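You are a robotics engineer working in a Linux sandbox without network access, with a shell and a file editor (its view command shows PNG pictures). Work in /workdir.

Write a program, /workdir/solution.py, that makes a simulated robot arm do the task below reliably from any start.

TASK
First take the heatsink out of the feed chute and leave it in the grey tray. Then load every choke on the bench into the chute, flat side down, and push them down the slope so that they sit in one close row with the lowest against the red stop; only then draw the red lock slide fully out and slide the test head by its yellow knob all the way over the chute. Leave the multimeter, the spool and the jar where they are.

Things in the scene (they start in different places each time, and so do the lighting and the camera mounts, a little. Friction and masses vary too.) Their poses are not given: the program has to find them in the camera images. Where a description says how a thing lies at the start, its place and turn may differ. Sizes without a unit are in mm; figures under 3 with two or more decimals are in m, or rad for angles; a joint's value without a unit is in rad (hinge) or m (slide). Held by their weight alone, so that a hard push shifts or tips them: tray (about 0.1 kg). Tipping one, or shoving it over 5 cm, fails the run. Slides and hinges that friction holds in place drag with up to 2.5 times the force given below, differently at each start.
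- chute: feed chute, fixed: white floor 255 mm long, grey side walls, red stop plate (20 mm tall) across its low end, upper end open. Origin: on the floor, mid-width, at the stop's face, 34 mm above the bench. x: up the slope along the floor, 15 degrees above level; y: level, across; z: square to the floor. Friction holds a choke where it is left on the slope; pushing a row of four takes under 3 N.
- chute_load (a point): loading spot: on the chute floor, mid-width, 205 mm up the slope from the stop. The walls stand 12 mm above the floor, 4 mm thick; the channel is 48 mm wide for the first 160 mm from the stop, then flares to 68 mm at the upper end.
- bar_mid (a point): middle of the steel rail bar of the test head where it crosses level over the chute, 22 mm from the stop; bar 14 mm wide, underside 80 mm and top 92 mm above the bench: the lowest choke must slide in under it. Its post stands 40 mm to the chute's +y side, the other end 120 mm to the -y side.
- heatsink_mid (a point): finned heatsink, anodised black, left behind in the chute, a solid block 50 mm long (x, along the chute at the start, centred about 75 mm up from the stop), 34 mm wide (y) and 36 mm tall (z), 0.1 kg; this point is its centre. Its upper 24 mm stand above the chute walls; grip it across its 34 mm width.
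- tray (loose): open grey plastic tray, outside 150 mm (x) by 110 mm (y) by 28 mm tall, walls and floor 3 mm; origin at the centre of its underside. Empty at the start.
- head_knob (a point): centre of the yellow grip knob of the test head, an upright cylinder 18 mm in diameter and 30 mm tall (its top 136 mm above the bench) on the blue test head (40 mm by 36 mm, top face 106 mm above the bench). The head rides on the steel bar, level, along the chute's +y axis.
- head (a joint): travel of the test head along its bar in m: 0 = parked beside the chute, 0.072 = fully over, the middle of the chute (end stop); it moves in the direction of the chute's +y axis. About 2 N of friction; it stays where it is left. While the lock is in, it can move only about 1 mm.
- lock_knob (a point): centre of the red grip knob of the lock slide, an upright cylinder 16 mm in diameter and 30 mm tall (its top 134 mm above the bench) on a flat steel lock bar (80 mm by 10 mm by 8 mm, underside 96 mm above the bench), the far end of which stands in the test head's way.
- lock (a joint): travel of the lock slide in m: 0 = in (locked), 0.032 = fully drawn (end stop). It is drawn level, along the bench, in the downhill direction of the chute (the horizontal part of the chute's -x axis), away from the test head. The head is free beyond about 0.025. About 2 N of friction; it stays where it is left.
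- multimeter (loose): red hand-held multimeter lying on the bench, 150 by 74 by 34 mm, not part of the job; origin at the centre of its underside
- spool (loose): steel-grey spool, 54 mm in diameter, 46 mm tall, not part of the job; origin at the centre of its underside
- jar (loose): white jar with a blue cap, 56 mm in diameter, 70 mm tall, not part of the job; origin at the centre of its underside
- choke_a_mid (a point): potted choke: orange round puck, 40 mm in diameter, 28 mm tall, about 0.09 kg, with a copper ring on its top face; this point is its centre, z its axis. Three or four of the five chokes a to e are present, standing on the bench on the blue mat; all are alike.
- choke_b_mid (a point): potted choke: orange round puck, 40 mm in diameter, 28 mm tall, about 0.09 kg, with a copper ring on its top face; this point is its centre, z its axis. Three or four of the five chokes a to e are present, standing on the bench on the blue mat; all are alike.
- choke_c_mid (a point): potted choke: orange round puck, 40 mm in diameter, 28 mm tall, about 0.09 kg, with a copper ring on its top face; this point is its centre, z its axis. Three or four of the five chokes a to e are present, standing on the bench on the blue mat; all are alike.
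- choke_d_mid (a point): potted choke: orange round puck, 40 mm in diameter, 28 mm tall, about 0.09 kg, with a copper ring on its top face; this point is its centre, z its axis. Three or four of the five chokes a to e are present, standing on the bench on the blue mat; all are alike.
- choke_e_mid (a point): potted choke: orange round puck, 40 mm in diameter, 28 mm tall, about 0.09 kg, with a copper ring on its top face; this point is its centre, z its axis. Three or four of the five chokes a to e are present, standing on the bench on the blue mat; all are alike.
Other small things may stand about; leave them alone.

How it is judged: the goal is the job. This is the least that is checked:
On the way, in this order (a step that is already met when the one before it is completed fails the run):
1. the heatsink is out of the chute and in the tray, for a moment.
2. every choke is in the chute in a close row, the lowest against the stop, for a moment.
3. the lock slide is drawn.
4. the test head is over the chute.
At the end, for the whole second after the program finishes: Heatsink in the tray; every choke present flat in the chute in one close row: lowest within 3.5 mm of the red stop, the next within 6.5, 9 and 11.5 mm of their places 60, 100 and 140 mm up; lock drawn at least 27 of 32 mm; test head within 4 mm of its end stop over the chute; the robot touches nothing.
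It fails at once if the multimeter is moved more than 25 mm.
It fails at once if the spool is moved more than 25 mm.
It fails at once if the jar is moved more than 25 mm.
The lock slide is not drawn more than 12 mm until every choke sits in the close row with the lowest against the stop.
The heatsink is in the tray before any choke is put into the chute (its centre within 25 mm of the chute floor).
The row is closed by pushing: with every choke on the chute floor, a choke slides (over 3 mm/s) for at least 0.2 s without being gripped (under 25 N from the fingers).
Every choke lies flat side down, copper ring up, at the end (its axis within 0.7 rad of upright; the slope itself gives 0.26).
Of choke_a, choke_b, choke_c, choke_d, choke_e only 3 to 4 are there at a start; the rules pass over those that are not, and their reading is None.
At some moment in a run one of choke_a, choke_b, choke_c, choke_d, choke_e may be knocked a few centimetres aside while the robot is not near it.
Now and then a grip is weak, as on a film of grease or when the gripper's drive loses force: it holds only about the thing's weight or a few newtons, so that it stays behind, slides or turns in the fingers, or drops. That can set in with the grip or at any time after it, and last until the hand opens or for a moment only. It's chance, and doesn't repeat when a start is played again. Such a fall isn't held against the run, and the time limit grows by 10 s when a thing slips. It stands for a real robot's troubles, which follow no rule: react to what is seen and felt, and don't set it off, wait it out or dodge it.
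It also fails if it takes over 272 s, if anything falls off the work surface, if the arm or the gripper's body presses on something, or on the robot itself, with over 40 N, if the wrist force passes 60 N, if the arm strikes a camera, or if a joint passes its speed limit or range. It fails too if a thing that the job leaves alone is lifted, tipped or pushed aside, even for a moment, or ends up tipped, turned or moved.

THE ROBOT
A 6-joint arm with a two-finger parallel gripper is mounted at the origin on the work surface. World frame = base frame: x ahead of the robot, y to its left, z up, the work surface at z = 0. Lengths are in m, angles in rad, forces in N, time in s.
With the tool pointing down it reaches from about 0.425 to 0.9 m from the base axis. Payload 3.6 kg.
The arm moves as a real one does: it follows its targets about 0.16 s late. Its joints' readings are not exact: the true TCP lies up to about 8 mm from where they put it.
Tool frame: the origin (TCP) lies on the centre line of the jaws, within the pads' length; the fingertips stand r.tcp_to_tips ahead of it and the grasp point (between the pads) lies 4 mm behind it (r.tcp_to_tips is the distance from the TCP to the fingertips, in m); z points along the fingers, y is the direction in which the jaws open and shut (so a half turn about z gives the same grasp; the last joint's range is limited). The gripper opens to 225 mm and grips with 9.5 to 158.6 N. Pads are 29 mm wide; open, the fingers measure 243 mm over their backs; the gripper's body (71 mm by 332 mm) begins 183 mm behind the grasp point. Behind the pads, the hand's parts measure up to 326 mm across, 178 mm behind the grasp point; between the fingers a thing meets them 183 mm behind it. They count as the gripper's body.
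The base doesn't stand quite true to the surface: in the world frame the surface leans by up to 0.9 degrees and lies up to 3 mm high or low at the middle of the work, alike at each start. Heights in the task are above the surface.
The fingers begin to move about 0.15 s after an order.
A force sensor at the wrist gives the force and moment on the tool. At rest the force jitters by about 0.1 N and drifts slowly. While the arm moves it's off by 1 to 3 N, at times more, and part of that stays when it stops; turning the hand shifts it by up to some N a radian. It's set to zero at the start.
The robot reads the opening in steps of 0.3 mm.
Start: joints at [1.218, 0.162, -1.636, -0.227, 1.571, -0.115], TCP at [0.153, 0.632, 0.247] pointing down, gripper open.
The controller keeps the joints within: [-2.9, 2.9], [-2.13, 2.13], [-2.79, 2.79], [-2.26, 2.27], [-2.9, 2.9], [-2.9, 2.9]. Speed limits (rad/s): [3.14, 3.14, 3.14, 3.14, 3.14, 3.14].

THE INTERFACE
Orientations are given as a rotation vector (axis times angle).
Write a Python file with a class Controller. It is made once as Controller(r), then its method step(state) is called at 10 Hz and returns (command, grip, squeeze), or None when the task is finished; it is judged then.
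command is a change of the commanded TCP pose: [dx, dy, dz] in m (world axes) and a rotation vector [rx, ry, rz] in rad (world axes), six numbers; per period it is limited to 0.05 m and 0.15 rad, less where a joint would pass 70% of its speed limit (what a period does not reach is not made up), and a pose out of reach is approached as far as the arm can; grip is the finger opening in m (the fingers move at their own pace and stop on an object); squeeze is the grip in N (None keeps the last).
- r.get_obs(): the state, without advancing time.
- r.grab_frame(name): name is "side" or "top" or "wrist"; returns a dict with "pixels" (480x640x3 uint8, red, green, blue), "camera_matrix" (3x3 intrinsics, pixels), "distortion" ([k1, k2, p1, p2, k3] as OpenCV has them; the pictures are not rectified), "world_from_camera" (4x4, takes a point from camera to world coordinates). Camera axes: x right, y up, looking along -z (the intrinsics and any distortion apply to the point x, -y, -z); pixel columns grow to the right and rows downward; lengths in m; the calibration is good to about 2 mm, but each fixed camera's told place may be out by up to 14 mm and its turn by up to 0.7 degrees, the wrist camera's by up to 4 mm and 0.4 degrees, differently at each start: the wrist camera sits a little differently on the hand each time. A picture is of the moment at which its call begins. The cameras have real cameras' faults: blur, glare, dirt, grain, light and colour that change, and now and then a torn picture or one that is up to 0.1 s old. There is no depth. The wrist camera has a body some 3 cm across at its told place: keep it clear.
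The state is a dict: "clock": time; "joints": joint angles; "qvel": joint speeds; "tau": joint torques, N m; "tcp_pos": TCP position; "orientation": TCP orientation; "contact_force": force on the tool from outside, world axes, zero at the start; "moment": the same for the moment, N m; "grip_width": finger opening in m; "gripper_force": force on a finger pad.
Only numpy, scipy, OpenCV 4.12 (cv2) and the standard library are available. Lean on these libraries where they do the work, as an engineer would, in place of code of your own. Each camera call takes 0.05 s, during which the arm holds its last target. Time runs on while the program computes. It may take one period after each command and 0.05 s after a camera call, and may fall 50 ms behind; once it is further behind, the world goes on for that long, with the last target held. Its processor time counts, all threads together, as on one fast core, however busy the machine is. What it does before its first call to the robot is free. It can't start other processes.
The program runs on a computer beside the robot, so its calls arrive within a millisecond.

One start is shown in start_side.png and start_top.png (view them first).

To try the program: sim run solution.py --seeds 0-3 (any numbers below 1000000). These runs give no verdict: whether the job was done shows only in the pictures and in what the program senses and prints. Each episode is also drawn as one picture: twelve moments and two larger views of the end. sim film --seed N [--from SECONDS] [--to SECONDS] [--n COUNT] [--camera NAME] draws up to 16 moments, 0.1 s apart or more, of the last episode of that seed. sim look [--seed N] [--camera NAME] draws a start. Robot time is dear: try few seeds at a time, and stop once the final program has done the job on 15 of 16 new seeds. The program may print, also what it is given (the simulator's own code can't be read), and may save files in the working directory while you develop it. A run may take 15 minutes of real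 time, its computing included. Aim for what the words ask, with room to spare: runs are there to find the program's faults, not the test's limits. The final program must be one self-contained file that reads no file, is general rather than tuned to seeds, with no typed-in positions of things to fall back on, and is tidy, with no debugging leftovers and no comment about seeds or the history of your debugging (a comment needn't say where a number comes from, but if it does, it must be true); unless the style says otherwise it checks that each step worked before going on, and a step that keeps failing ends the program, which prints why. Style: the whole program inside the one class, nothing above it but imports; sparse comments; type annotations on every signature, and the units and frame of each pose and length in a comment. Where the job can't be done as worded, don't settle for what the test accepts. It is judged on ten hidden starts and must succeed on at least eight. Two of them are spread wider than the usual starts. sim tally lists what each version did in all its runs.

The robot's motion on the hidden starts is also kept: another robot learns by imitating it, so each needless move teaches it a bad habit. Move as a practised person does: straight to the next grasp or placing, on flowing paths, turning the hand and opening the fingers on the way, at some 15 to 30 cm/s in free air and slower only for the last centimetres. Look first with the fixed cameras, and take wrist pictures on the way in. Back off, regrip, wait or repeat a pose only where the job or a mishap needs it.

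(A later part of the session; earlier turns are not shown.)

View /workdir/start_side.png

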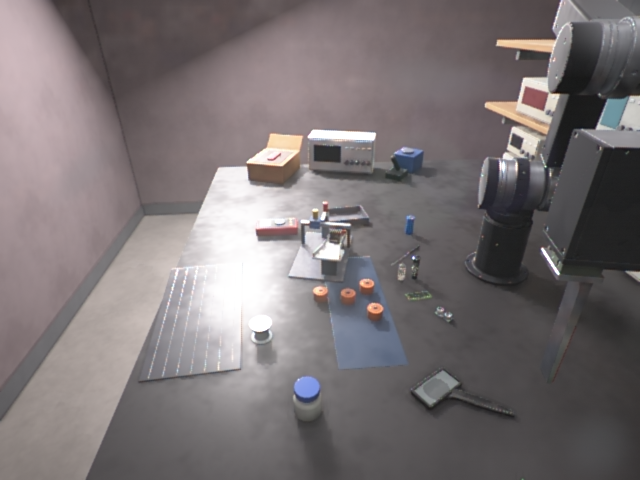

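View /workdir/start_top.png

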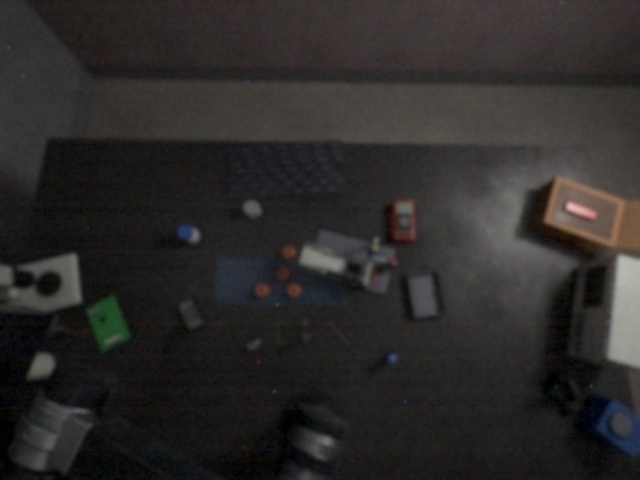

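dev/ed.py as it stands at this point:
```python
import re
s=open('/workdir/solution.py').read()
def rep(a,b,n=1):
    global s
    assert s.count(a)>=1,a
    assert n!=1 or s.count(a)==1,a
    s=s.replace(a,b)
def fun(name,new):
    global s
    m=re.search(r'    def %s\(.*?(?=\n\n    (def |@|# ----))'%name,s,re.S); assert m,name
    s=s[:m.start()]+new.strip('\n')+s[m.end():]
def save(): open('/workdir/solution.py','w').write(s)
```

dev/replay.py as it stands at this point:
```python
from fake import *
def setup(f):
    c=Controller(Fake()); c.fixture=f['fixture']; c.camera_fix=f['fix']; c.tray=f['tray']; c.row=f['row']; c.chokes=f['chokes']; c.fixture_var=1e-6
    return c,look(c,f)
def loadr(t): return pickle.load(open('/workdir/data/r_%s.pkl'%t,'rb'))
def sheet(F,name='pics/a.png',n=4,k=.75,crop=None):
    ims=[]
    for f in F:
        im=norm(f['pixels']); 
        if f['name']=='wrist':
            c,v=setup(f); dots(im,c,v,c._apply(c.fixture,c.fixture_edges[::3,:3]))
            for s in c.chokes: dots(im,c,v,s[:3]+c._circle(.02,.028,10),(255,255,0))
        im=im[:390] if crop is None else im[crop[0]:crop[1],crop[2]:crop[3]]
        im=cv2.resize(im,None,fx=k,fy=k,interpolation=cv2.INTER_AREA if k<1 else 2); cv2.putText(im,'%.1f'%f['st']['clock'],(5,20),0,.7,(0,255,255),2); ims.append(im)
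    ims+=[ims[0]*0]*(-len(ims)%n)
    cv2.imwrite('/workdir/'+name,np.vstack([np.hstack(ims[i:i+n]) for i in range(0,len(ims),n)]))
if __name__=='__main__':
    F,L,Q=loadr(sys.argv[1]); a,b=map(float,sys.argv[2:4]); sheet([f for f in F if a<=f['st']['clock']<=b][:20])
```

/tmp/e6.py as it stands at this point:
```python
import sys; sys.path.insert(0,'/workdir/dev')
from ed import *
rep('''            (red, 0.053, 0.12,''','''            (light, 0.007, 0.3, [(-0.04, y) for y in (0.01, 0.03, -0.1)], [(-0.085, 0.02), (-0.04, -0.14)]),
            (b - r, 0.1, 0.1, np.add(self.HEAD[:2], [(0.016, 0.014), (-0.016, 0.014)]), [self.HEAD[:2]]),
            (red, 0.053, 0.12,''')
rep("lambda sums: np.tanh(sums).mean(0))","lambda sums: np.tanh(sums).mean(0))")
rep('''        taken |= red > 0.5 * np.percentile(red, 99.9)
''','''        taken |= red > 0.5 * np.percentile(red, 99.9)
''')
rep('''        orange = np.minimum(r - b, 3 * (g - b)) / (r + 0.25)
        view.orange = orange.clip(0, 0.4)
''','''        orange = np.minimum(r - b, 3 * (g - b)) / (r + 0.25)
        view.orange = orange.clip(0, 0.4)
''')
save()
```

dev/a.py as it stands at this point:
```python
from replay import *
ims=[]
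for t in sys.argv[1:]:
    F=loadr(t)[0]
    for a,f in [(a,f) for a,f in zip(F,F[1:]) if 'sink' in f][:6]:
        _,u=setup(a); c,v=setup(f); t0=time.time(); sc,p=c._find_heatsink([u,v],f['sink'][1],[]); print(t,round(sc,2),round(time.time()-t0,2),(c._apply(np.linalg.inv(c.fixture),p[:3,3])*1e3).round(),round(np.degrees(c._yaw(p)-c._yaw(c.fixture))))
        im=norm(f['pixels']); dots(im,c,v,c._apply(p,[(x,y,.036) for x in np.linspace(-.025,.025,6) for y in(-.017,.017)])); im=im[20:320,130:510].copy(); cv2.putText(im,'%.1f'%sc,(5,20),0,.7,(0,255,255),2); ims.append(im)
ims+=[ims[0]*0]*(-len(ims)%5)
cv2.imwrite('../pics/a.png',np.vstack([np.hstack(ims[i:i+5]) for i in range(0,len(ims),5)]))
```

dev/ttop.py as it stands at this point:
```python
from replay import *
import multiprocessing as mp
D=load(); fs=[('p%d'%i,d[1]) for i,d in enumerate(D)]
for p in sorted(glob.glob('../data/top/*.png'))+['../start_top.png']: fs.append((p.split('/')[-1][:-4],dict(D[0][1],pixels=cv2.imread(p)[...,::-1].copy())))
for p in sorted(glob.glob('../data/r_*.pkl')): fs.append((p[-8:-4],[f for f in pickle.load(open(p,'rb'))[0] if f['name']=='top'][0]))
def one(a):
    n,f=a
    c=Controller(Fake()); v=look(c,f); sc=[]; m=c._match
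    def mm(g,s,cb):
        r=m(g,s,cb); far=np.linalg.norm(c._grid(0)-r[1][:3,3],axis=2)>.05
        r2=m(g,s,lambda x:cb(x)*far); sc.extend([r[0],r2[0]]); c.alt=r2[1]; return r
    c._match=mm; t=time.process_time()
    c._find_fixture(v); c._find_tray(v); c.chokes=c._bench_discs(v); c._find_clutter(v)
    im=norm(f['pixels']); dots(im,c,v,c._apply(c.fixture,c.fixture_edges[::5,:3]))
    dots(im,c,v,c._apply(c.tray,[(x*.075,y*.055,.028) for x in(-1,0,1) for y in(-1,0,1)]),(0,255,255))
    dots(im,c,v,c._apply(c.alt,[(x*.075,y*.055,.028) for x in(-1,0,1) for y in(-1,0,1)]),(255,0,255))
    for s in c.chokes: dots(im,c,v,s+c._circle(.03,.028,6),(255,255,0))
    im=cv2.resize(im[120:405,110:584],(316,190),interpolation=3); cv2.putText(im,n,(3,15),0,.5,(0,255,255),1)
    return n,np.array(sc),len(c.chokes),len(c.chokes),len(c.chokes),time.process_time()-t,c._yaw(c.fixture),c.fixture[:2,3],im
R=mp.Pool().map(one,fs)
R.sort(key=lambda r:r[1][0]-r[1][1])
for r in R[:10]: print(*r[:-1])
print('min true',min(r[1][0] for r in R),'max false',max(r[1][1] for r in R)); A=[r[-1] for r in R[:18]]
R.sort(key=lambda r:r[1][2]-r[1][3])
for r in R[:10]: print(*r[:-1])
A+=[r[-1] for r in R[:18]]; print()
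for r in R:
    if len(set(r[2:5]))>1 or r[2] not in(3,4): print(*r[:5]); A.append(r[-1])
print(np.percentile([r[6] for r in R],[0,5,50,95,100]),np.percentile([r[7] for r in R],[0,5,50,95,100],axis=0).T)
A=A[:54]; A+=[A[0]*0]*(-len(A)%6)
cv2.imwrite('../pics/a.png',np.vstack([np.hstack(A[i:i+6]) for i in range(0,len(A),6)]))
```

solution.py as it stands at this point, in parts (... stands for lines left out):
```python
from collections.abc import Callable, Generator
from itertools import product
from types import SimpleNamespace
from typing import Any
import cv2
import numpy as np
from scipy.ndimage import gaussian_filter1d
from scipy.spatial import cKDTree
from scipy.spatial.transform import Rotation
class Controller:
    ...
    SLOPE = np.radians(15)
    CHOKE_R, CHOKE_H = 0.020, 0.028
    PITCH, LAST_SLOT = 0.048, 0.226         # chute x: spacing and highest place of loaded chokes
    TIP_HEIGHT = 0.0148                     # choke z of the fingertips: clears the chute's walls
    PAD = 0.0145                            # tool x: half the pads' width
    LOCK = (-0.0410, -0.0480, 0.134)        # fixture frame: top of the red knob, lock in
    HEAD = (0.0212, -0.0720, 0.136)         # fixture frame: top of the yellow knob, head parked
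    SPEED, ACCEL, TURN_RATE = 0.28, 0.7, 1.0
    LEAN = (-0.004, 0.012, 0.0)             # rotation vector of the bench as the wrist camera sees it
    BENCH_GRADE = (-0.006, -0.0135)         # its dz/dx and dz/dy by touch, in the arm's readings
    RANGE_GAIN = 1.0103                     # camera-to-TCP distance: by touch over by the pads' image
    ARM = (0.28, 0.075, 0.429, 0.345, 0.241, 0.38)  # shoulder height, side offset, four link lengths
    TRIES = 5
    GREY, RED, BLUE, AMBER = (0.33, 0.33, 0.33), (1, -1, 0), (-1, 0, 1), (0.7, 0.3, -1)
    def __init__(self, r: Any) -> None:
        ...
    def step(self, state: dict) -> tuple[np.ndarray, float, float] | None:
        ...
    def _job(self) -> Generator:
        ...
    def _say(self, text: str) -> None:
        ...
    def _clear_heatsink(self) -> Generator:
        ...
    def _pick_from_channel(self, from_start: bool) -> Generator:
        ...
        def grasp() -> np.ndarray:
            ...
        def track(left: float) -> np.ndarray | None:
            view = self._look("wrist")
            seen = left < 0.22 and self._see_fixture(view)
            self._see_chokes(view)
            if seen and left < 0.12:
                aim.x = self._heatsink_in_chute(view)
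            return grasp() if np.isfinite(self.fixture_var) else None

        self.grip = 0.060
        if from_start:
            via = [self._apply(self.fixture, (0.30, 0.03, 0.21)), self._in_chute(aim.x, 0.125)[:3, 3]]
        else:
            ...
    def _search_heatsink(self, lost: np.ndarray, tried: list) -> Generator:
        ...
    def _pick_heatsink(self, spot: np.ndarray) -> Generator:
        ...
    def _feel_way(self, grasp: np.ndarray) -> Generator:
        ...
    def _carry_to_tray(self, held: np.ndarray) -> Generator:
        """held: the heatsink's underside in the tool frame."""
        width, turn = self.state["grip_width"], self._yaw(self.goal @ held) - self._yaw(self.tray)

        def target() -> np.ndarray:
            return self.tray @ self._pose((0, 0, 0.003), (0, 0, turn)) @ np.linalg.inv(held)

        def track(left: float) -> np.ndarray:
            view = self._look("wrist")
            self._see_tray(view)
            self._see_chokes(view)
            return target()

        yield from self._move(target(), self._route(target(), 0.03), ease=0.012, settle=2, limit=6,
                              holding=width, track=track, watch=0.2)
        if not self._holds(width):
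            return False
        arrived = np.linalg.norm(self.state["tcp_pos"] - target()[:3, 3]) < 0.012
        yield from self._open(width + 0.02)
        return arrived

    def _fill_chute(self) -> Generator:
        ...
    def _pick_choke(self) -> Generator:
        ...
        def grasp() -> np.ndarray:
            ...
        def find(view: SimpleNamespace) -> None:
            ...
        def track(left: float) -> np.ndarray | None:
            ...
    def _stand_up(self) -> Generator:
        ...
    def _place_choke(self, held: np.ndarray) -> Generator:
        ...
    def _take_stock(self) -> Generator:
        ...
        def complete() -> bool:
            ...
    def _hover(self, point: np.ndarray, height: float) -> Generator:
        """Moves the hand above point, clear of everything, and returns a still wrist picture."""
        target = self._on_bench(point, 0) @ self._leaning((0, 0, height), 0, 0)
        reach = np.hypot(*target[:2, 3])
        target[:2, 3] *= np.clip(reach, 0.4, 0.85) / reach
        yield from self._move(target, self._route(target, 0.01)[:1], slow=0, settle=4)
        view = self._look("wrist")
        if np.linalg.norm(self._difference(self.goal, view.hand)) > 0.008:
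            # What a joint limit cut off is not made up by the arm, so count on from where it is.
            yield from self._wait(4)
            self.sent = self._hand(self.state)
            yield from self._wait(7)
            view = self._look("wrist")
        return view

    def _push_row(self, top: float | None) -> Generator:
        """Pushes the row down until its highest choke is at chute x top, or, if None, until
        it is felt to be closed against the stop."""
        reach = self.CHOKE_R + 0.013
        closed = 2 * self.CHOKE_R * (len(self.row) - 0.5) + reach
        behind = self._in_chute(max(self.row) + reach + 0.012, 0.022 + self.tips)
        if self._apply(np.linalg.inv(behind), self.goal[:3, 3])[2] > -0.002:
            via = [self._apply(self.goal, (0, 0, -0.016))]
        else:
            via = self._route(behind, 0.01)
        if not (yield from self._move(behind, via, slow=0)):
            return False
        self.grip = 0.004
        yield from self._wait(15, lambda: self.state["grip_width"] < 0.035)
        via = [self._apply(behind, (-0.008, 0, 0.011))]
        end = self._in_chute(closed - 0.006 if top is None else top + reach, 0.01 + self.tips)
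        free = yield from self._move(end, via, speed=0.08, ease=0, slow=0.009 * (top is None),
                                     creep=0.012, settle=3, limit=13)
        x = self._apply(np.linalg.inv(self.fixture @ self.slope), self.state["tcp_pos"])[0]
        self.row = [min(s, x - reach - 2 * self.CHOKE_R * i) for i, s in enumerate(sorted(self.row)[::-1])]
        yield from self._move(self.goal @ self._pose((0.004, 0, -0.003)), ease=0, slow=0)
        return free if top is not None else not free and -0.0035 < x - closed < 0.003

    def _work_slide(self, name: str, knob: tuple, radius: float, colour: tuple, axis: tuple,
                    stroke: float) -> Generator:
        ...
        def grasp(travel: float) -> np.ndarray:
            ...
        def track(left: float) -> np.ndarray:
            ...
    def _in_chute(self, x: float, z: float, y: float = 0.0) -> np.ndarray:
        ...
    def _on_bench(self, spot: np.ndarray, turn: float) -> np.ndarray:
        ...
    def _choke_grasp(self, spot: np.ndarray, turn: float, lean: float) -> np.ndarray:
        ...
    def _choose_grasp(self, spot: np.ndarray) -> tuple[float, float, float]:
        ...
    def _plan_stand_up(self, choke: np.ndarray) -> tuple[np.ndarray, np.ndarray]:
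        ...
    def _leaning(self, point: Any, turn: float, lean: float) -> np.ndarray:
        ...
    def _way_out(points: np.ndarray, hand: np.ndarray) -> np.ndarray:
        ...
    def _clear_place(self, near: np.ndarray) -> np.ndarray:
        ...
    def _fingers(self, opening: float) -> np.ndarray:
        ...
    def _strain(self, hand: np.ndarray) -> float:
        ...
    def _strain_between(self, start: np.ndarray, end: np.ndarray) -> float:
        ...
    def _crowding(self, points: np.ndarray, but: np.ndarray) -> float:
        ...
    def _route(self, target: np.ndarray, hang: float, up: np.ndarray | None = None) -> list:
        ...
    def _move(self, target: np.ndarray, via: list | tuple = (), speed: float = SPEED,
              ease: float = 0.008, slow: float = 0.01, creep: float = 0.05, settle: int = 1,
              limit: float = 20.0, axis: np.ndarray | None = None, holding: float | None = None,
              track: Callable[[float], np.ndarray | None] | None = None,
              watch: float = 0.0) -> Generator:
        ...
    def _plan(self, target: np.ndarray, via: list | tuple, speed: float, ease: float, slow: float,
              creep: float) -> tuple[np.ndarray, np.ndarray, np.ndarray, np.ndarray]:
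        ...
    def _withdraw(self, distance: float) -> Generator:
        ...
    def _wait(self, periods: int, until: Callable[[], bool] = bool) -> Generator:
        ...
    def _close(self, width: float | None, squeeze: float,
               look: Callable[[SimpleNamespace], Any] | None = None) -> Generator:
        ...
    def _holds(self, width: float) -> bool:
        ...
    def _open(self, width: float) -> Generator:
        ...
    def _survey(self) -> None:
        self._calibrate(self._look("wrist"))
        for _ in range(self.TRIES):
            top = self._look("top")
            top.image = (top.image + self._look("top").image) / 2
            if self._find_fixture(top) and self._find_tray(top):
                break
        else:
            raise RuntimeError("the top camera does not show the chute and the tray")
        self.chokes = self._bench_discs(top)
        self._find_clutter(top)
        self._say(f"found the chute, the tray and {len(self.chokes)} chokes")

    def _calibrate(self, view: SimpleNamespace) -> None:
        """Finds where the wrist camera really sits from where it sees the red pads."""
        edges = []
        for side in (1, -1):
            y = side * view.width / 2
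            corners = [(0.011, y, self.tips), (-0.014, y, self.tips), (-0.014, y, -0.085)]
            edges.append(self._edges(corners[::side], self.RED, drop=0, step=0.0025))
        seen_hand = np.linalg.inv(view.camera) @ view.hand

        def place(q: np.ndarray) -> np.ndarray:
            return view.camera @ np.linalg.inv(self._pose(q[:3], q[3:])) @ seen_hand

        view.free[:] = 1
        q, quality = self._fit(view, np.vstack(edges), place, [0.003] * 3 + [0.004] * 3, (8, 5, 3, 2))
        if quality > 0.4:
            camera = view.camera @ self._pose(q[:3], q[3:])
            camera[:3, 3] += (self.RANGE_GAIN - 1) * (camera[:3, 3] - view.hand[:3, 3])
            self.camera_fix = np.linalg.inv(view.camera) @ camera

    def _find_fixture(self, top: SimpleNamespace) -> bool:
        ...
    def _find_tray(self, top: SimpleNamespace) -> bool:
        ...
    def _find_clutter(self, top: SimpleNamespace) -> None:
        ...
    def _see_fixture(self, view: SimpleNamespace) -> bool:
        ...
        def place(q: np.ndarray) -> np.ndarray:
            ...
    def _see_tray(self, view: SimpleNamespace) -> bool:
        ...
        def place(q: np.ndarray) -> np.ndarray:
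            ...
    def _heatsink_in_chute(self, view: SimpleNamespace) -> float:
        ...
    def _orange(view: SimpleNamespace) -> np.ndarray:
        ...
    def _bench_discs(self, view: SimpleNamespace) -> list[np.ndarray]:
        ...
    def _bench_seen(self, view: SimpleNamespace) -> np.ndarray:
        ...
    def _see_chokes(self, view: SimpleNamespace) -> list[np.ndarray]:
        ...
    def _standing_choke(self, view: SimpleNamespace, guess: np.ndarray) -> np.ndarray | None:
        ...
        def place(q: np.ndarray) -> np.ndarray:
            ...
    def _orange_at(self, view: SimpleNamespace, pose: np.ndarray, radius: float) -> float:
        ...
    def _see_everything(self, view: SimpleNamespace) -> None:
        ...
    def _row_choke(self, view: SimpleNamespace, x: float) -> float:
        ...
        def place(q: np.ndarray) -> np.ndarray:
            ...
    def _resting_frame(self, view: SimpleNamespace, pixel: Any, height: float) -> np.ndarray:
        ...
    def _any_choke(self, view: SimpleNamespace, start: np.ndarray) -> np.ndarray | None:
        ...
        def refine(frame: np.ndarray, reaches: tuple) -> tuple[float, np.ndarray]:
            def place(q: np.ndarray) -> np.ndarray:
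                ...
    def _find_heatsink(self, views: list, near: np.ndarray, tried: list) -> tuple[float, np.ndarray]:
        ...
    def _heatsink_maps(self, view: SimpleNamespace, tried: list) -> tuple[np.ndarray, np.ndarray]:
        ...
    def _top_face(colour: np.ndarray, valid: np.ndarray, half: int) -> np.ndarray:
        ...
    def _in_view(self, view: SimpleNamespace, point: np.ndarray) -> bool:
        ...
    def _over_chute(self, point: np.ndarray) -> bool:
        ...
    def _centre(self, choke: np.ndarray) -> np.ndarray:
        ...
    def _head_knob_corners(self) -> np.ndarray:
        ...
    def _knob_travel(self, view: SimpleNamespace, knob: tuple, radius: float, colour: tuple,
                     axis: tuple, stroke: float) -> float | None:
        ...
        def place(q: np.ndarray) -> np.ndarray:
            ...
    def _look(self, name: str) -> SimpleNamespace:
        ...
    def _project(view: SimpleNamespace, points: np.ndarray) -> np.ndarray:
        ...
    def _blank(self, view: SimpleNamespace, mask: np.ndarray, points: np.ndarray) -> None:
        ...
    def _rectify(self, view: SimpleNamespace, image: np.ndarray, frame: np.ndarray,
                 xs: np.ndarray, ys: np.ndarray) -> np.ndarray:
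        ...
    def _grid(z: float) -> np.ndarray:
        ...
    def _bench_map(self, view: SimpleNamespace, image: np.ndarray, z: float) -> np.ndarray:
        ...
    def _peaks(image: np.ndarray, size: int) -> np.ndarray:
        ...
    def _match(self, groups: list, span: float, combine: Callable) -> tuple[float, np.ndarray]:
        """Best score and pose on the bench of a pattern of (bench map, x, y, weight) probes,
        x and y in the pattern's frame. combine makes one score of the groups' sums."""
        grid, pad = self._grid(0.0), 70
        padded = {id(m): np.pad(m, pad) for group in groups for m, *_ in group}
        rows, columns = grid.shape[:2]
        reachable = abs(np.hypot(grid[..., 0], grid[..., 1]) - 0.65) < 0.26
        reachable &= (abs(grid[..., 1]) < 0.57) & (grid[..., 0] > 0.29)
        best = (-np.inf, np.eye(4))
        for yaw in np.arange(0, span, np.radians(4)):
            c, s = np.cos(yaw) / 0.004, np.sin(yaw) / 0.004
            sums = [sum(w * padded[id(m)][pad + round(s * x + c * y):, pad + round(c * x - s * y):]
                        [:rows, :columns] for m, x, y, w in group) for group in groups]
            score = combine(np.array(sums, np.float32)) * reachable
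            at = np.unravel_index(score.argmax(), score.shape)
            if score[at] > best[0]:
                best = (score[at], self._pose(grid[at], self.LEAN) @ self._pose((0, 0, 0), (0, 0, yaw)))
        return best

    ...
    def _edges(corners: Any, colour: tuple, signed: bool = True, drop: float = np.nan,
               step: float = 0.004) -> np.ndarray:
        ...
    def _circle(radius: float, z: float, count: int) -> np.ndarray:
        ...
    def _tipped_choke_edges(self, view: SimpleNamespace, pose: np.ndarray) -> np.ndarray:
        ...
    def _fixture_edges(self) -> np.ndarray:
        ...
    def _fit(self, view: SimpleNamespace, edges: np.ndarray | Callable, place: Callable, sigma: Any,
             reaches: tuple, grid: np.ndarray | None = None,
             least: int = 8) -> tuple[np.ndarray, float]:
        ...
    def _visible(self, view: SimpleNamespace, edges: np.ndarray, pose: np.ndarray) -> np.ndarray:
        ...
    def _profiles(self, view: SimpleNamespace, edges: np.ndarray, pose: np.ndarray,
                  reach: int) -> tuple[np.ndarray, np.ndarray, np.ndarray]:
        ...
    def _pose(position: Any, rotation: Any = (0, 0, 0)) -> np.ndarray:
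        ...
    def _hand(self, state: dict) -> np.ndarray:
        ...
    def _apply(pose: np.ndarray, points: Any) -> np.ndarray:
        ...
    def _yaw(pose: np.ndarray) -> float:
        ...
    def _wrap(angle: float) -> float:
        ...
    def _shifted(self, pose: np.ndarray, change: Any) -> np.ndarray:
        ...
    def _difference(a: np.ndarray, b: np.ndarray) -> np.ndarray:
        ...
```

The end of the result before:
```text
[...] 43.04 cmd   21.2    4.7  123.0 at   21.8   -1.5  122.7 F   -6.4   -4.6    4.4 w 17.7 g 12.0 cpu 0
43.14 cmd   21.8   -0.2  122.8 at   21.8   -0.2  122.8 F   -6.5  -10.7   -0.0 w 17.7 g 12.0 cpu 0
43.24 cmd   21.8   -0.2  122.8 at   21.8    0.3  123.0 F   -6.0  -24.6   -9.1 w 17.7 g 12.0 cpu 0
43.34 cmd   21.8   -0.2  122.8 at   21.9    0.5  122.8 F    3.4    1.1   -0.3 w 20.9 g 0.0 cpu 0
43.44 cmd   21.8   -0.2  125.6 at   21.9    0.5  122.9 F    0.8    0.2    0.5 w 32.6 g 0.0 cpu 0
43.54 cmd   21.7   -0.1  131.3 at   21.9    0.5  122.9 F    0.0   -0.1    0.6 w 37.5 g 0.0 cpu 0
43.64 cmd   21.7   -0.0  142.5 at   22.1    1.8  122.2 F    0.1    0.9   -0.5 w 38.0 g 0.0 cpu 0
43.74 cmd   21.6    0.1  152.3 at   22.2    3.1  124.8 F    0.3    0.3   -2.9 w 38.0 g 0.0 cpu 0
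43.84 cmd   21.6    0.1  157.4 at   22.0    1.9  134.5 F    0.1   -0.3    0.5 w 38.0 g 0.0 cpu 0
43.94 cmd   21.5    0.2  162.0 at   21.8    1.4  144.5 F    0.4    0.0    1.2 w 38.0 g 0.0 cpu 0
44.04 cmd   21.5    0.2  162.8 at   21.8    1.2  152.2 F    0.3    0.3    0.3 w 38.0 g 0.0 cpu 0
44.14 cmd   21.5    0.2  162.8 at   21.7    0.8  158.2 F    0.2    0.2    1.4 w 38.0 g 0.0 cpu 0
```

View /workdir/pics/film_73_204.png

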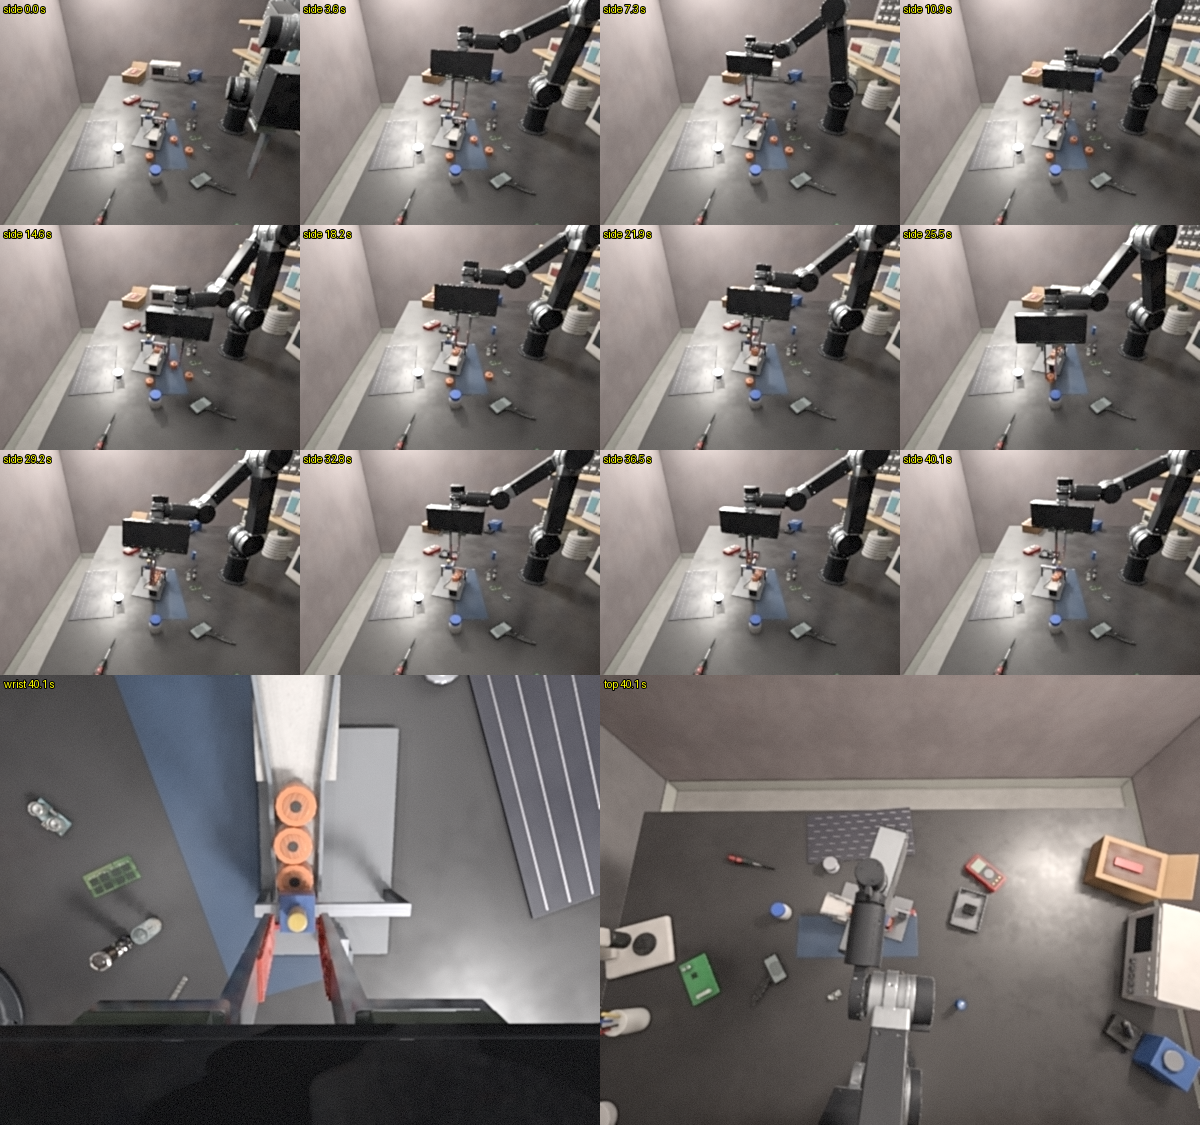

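```bash
cd /workdir; cat > /tmp/e10.py <<'EOF'
import sys; sys.path.insert(0,'/workdir/dev')
from ed import *
rep('creep=0.012, settle=3, limit=13)','creep=0.012, settle=3, limit=11)')
rep('closed - 0.006 if','closed - 0.011 if')
rep('slow=0.009 * (top is None)','slow=0.013 * (top is None)')
save()
EOF
python3 /tmp/e10.py; cd dev; cat > plot.py <<'EOF'
from replay import *
rows=[]
for t in sys.argv[1:]:
    L=loadr(t)[1]; c=Controller(Fake()); T=np.array([l['clock'] for l in L]); P=np.array([l['tcp_pos'] for l in L]); im=np.full((200,1900,3),255,np.uint8)
    v=np.linalg.norm(np.gradient(P,T,axis=0),axis=1); yaw=np.array([c._yaw(c._hand(l)) for l in L]); tilt=np.array([np.arccos(-c._hand(l)[2,2]) for l in L])
    for y,col in ((v/.35,(0,0,255)),(P[:,2]/.3,(255,0,0)),(np.array([l['grip_width'] for l in L])/.15,(0,160,0)),(yaw/5+.3,(0,0,0)),(tilt,(200,0,200))):
        cv2.polylines(im,[np.int32(np.c_[T*41,195-y*190])],False,col,1,16)
    for s in range(0,46,5): cv2.putText(im,str(s),(s*41,12),0,.4,(0,0,0))
    im[-1]=0; rows.append(im)
cv2.imwrite('../pics/a.png',np.vstack(rows))
EOF
python3 plot.py 225658951 225658900 225658823 225716807 225720644 225732037
```

View /workdir/pics/a.png

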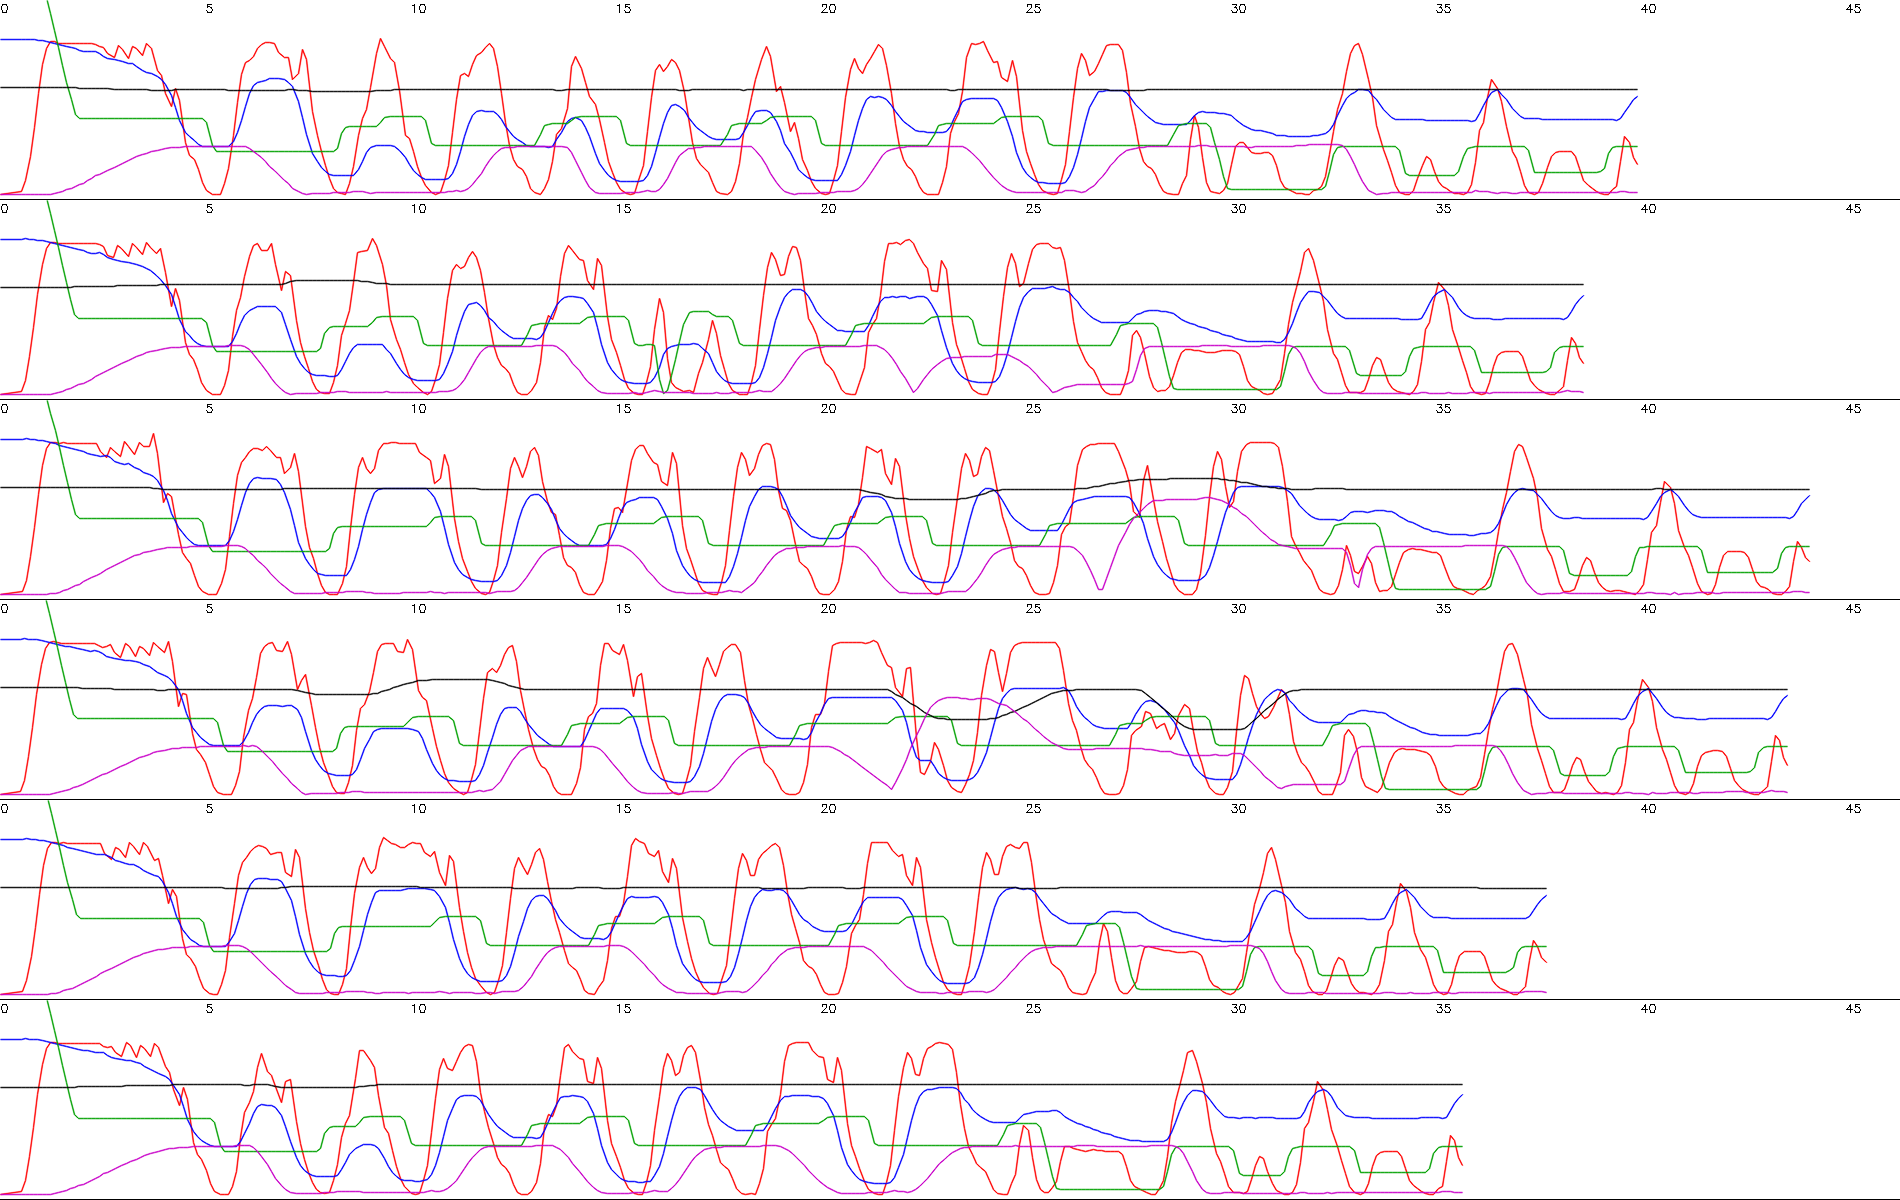

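```bash
cd /workdir/dev; python3 - <<'EOF'
from replay import *
for p in sorted(glob.glob('../data/r_*.pkl')):
    F,L,Q=pickle.load(open(p,'rb')); W=[f for f in F if f['name']=='wrist'][1:]; o=[]
    for a,b in zip(W,W[1:]):
        for x in b['chokes']:
            d=min([np.linalg.norm(x-y) for y in a['chokes']]+[1])
            if d>.022: o.append('%.1f:%d'%(a['st']['clock'],d*1e3))
    r=[]
    for f in W:
        if f['row'] and f['st']['grip_width']>.03 and np.linalg.norm(f['st']['qvel'])<.1:
            c,v=setup(f); r+=[c._row_choke(v,x)-x for x in f['row'] if x>.05]
    print(p[-13:-4],o,np.round([min(r+[0]),max(r+[0])],3))
EOF
```

```text
224211374 ['3.6:96', '12.5:329'] [0 0]
224211402 [] [0 0]
224211424 ['19.0:28'] [-0.001  0.001]
224211434 [] [0 0]
224233163 [] [0 0]
224243224 [] [0 0]
224318014 [] [-0.001  0.002]
224362721 [] [-0.001  0.001]
224411461 ['2.2:22', '2.2:22'] [-0.     0.003]
224563249 ['3.6:146', '4.0:22'] [0 0]
224563284 ['2.7:23', '2.7:24', '32.6:111', '37.9:31'] [-0.002  0.001]
224563338 ['51.1:105'] [-0.001  0.002]
224563409 [] [-0.001  0.002]
224584621 ['13.3:22', '41.1:227'] [-0.     0.002]
224620025 [] [0 0]
224854177 [] [-0.009  0.003]
224854261 ['39.2:148'] [-0.004  0.003]
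224869094 ['2.7:22', '6.3:22'] [-0.001  0.001]
224912693 [] [-0.003  0.001]
225002097 [] [0 0]
225500974 ['59.0:142', '77.7:1000'] [-0.     0.002]
225501177 [] [-0.002  0.002]
225501265 ['25.7:194'] [-0.001  0.003]
225501325 ['71.0:110'] [-0.005  0.003]
225562759 ['2.9:22', '6.5:22'] [-0.001  0.002]
225564084 [] [-0.006  0.001]
225658823 ['2.4:27', '16.1:90'] [-0.001  0.003]
225658828 [] [-0.001  0.002]
225658900 ['16.7:201'] [-0.001  0.001]
225658951 [] [-0.001  0.002]
225715798 ['3.3:201', '3.7:23'] [-0.002  0.002]
225716807 ['21.5:37'] [-0.001  0.003]
225720644 [] [-0.001  0.001]
225732037 [] [-0.     0.001]
```

```bash
cd /workdir; cat > /tmp/e11.py <<'EOF'
import sys; sys.path.insert(0,'/workdir/dev')
from ed import *
rep('''        width, turn = self.state["grip_width"], self._yaw(self.goal @ held) - self._yaw(self.tray)

        def target() -> np.ndarray:
            return self.tray @ self._pose((0, 0, 0.003), (0, 0, turn)) @ np.linalg.inv(held)
''','''        def release(yaw: float) -> np.ndarray:
            turn = yaw - self._yaw(self.tray)
            return self.tray @ self._pose((0, 0, 0.003), (0, 0, turn)) @ np.linalg.inv(held)
''')
rep('''            self._see_chokes(view)
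            return target()

        yield from self._move(target(), self._route(target(), 0.03), ease=0.012, settle=2, limit=6,
                              holding=width, track=track, watch=0.2)
''','''            self._see_chokes(view)
            return release(yaw)

        width = self.state["grip_width"]
        yaw = min(self._yaw(self.goal @ held) + self.DODGES,
                  key=lambda option: self._strain_between(self.goal, release(option)))
        yield from self._move(release(yaw), self._route(release(yaw), 0.03), ease=0.012, settle=2,
                              limit=6, holding=width, track=track, watch=0.2)
''')
rep('- target()[:3, 3]) < 0.012','- release(yaw)[:3, 3]) < 0.012')
rep('''    TRIES = 5
''','''    SPARE_TURNS = np.array((0, -0.3, 0.3, -0.6, 0.6, -0.9, 0.9))  # to keep the wrist off its limit
    TRIES = 5
''')
rep('self.DODGES','self.SPARE_TURNS')
rep('''        target = self._on_bench(point, 0) @ self._leaning((0, 0, height), 0, 0)
        reach = np.hypot(*target[:2, 3])
        target[:2, 3] *= np.clip(reach, 0.4, 0.85) / reach
''','''        reach = np.hypot(*point[:2])
        below = self._on_bench(point * np.clip(reach, 0.4, 0.85) / reach, 0)
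        target = min((below @ self._leaning((0, 0, height), turn, 0) for turn in self.SPARE_TURNS),
                     key=lambda pose: self._strain_between(self.goal, pose))
''')
rep('''        self._calibrate(self._look("wrist"))
''','''        if not any(self._calibrate(self._look("wrist")) for _ in range(self.TRIES)):
            self._say("the pads are not clear to see; trusting the wrist camera's told place")
''')
rep('def _calibrate(self, view: SimpleNamespace) -> None:','def _calibrate(self, view: SimpleNamespace) -> bool:')
rep('''            self.camera_fix = np.linalg.inv(view.camera) @ camera
''','''            self.camera_fix = np.linalg.inv(view.camera) @ camera
        return quality > 0.4
''')
rep('''- 0.65) < 0.26
        reachable &= (abs(grid[..., 1]) < 0.57) & (grid[..., 0] > 0.29)''','''- 0.64) < 0.28
        reachable &= (abs(grid[..., 1]) < 0.62) & (grid[..., 0] > 0.26)''')
save()
EOF
python3 /tmp/e11.py; cd dev; sed -i 's/^print(np.percentile/print(np.percentile([r[-2] for r in R],[0,5,50,95,100],axis=0).T) #/; s/c.fixture\[:2,3\],im/c.tray[:2,3],im/' ttop.py; python3 ttop.py; python3 - <<'EOF'
from replay import *
print(sorted(round([q[3] for q in pickle.load(open(p,'rb'))[2] if q[1]==94][0],2) for p in glob.glob('../data/r_*.pkl')))
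EOF
awk 'length>110' ../solution.py | wc -l; python3 -m pyflakes ../solution.py
```

```text
56 [0.8258 0.7213 0.2234 0.1189] 4 4 4 0.48909243800000013 1.3962968990238873 [ 0.576 -0.292]
54 [0.8598 0.6934 0.2658 0.0964] 4 4 4 0.5112319960000011 1.3962968990238873 [ 0.44 -0.16]
104 [0.9081 0.7184 0.3804 0.1618] 4 4 4 0.5087002169999999 1.1868633853816848 [ 0.624 -0.316]
p2 [0.9668 0.7719 0.3459 0.173 ] 3 3 3 0.545179799 1.3962968990238873 [ 0.436 -0.188]
8823 [0.9656 0.7684 0.4225 0.1315] 4 4 4 0.5272778030000005 1.3264864456984495 [ 0.504 -0.348]
12 [0.9651 0.7595 0.3267 0.1239] 4 4 4 0.5546360330000001 1.3264864456984495 [ 0.492 -0.164]
92 [0.9682 0.7537 0.4248 0.1324] 4 4 4 0.5720291379999995 1.3962968990238873 [ 0.44  -0.336]
100 [0.9499 0.7349 0.4866 0.1299] 3 3 3 0.5172488789999998 1.2566752875408271 [ 0.508 -0.388]
18 [0.8882 0.6724 0.2829 0.1252] 3 3 3 0.5209643000000002 1.0472372652585515 [ 0.492 -0.344]
80 [0.969  0.7519 0.3784 0.1872] 4 4 4 0.5371655979999996 1.3264864456984495 [ 0.588 -0.428]
min true 0.79511327 max false 0.7719421
39 [0.8883 0.6138 0.1084 0.0896] 4 4 4 0.49469111000000066 1.2566752875408271 [ 0.508 -0.268]
4261 [0.8781 0.596  0.1078 0.0839] 4 4 4 0.5368662360000016 1.1868633853816848 [ 0.488 -0.276]
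1325 [0.8781 0.596  0.1078 0.0839] 4 4 4 0.5621957070000008 1.1868633853816848 [ 0.488 -0.276]
p1 [0.9487 0.6129 0.2144 0.1522] 3 3 3 0.5532059619999999 1.5359159154056334 [ 0.496 -0.284]
11 [0.8181 0.5204 0.1758 0.103 ] 3 3 3 0.504036063 1.1170507145308042 [ 0.444 -0.272]
50 [0.8813 0.5738 0.3622 0.2816] 4 4 4 0.4889484080000006 1.5359159154056334 [ 0.424 -0.256]
97 [0.7951 0.5286 0.1959 0.1062] 4 4 4 0.5757300000000001 1.6755329041209688 [ 0.644 -0.324]
8828 [0.9222 0.6778 0.3135 0.214 ] 4 4 4 0.5687984180000001 1.3962968990238873 [ 0.604 -0.292]
57 [0.9258 0.578  0.3166 0.2152] 3 3 3 0.48667042699999996 1.2566752875408271 [ 0.416 -0.408]
56 [0.8258 0.7213 0.2234 0.1189] 4 4 4 0.48909243800000013 1.3962968990238873 [ 0.576 -0.292]

[[ 0.344   0.392   0.488   0.5998  0.644 ]
 [-0.428  -0.4036 -0.312  -0.188  -0.148 ]]
[0.92, 0.93, 0.93, 0.96, 0.98, 0.99, 0.99, 0.99, 0.99, 1.0, 1.0, 1.0, 1.0, 1.0, 1.0, 1.0, 1.0, 1.0, 1.0, 1.0, 1.0, 1.0, 1.0, 1.0, 1.0, 1.0, 1.0, 1.0, 1.0, 1.0, 1.0, 1.0, 1.0, 1.0]
13
```

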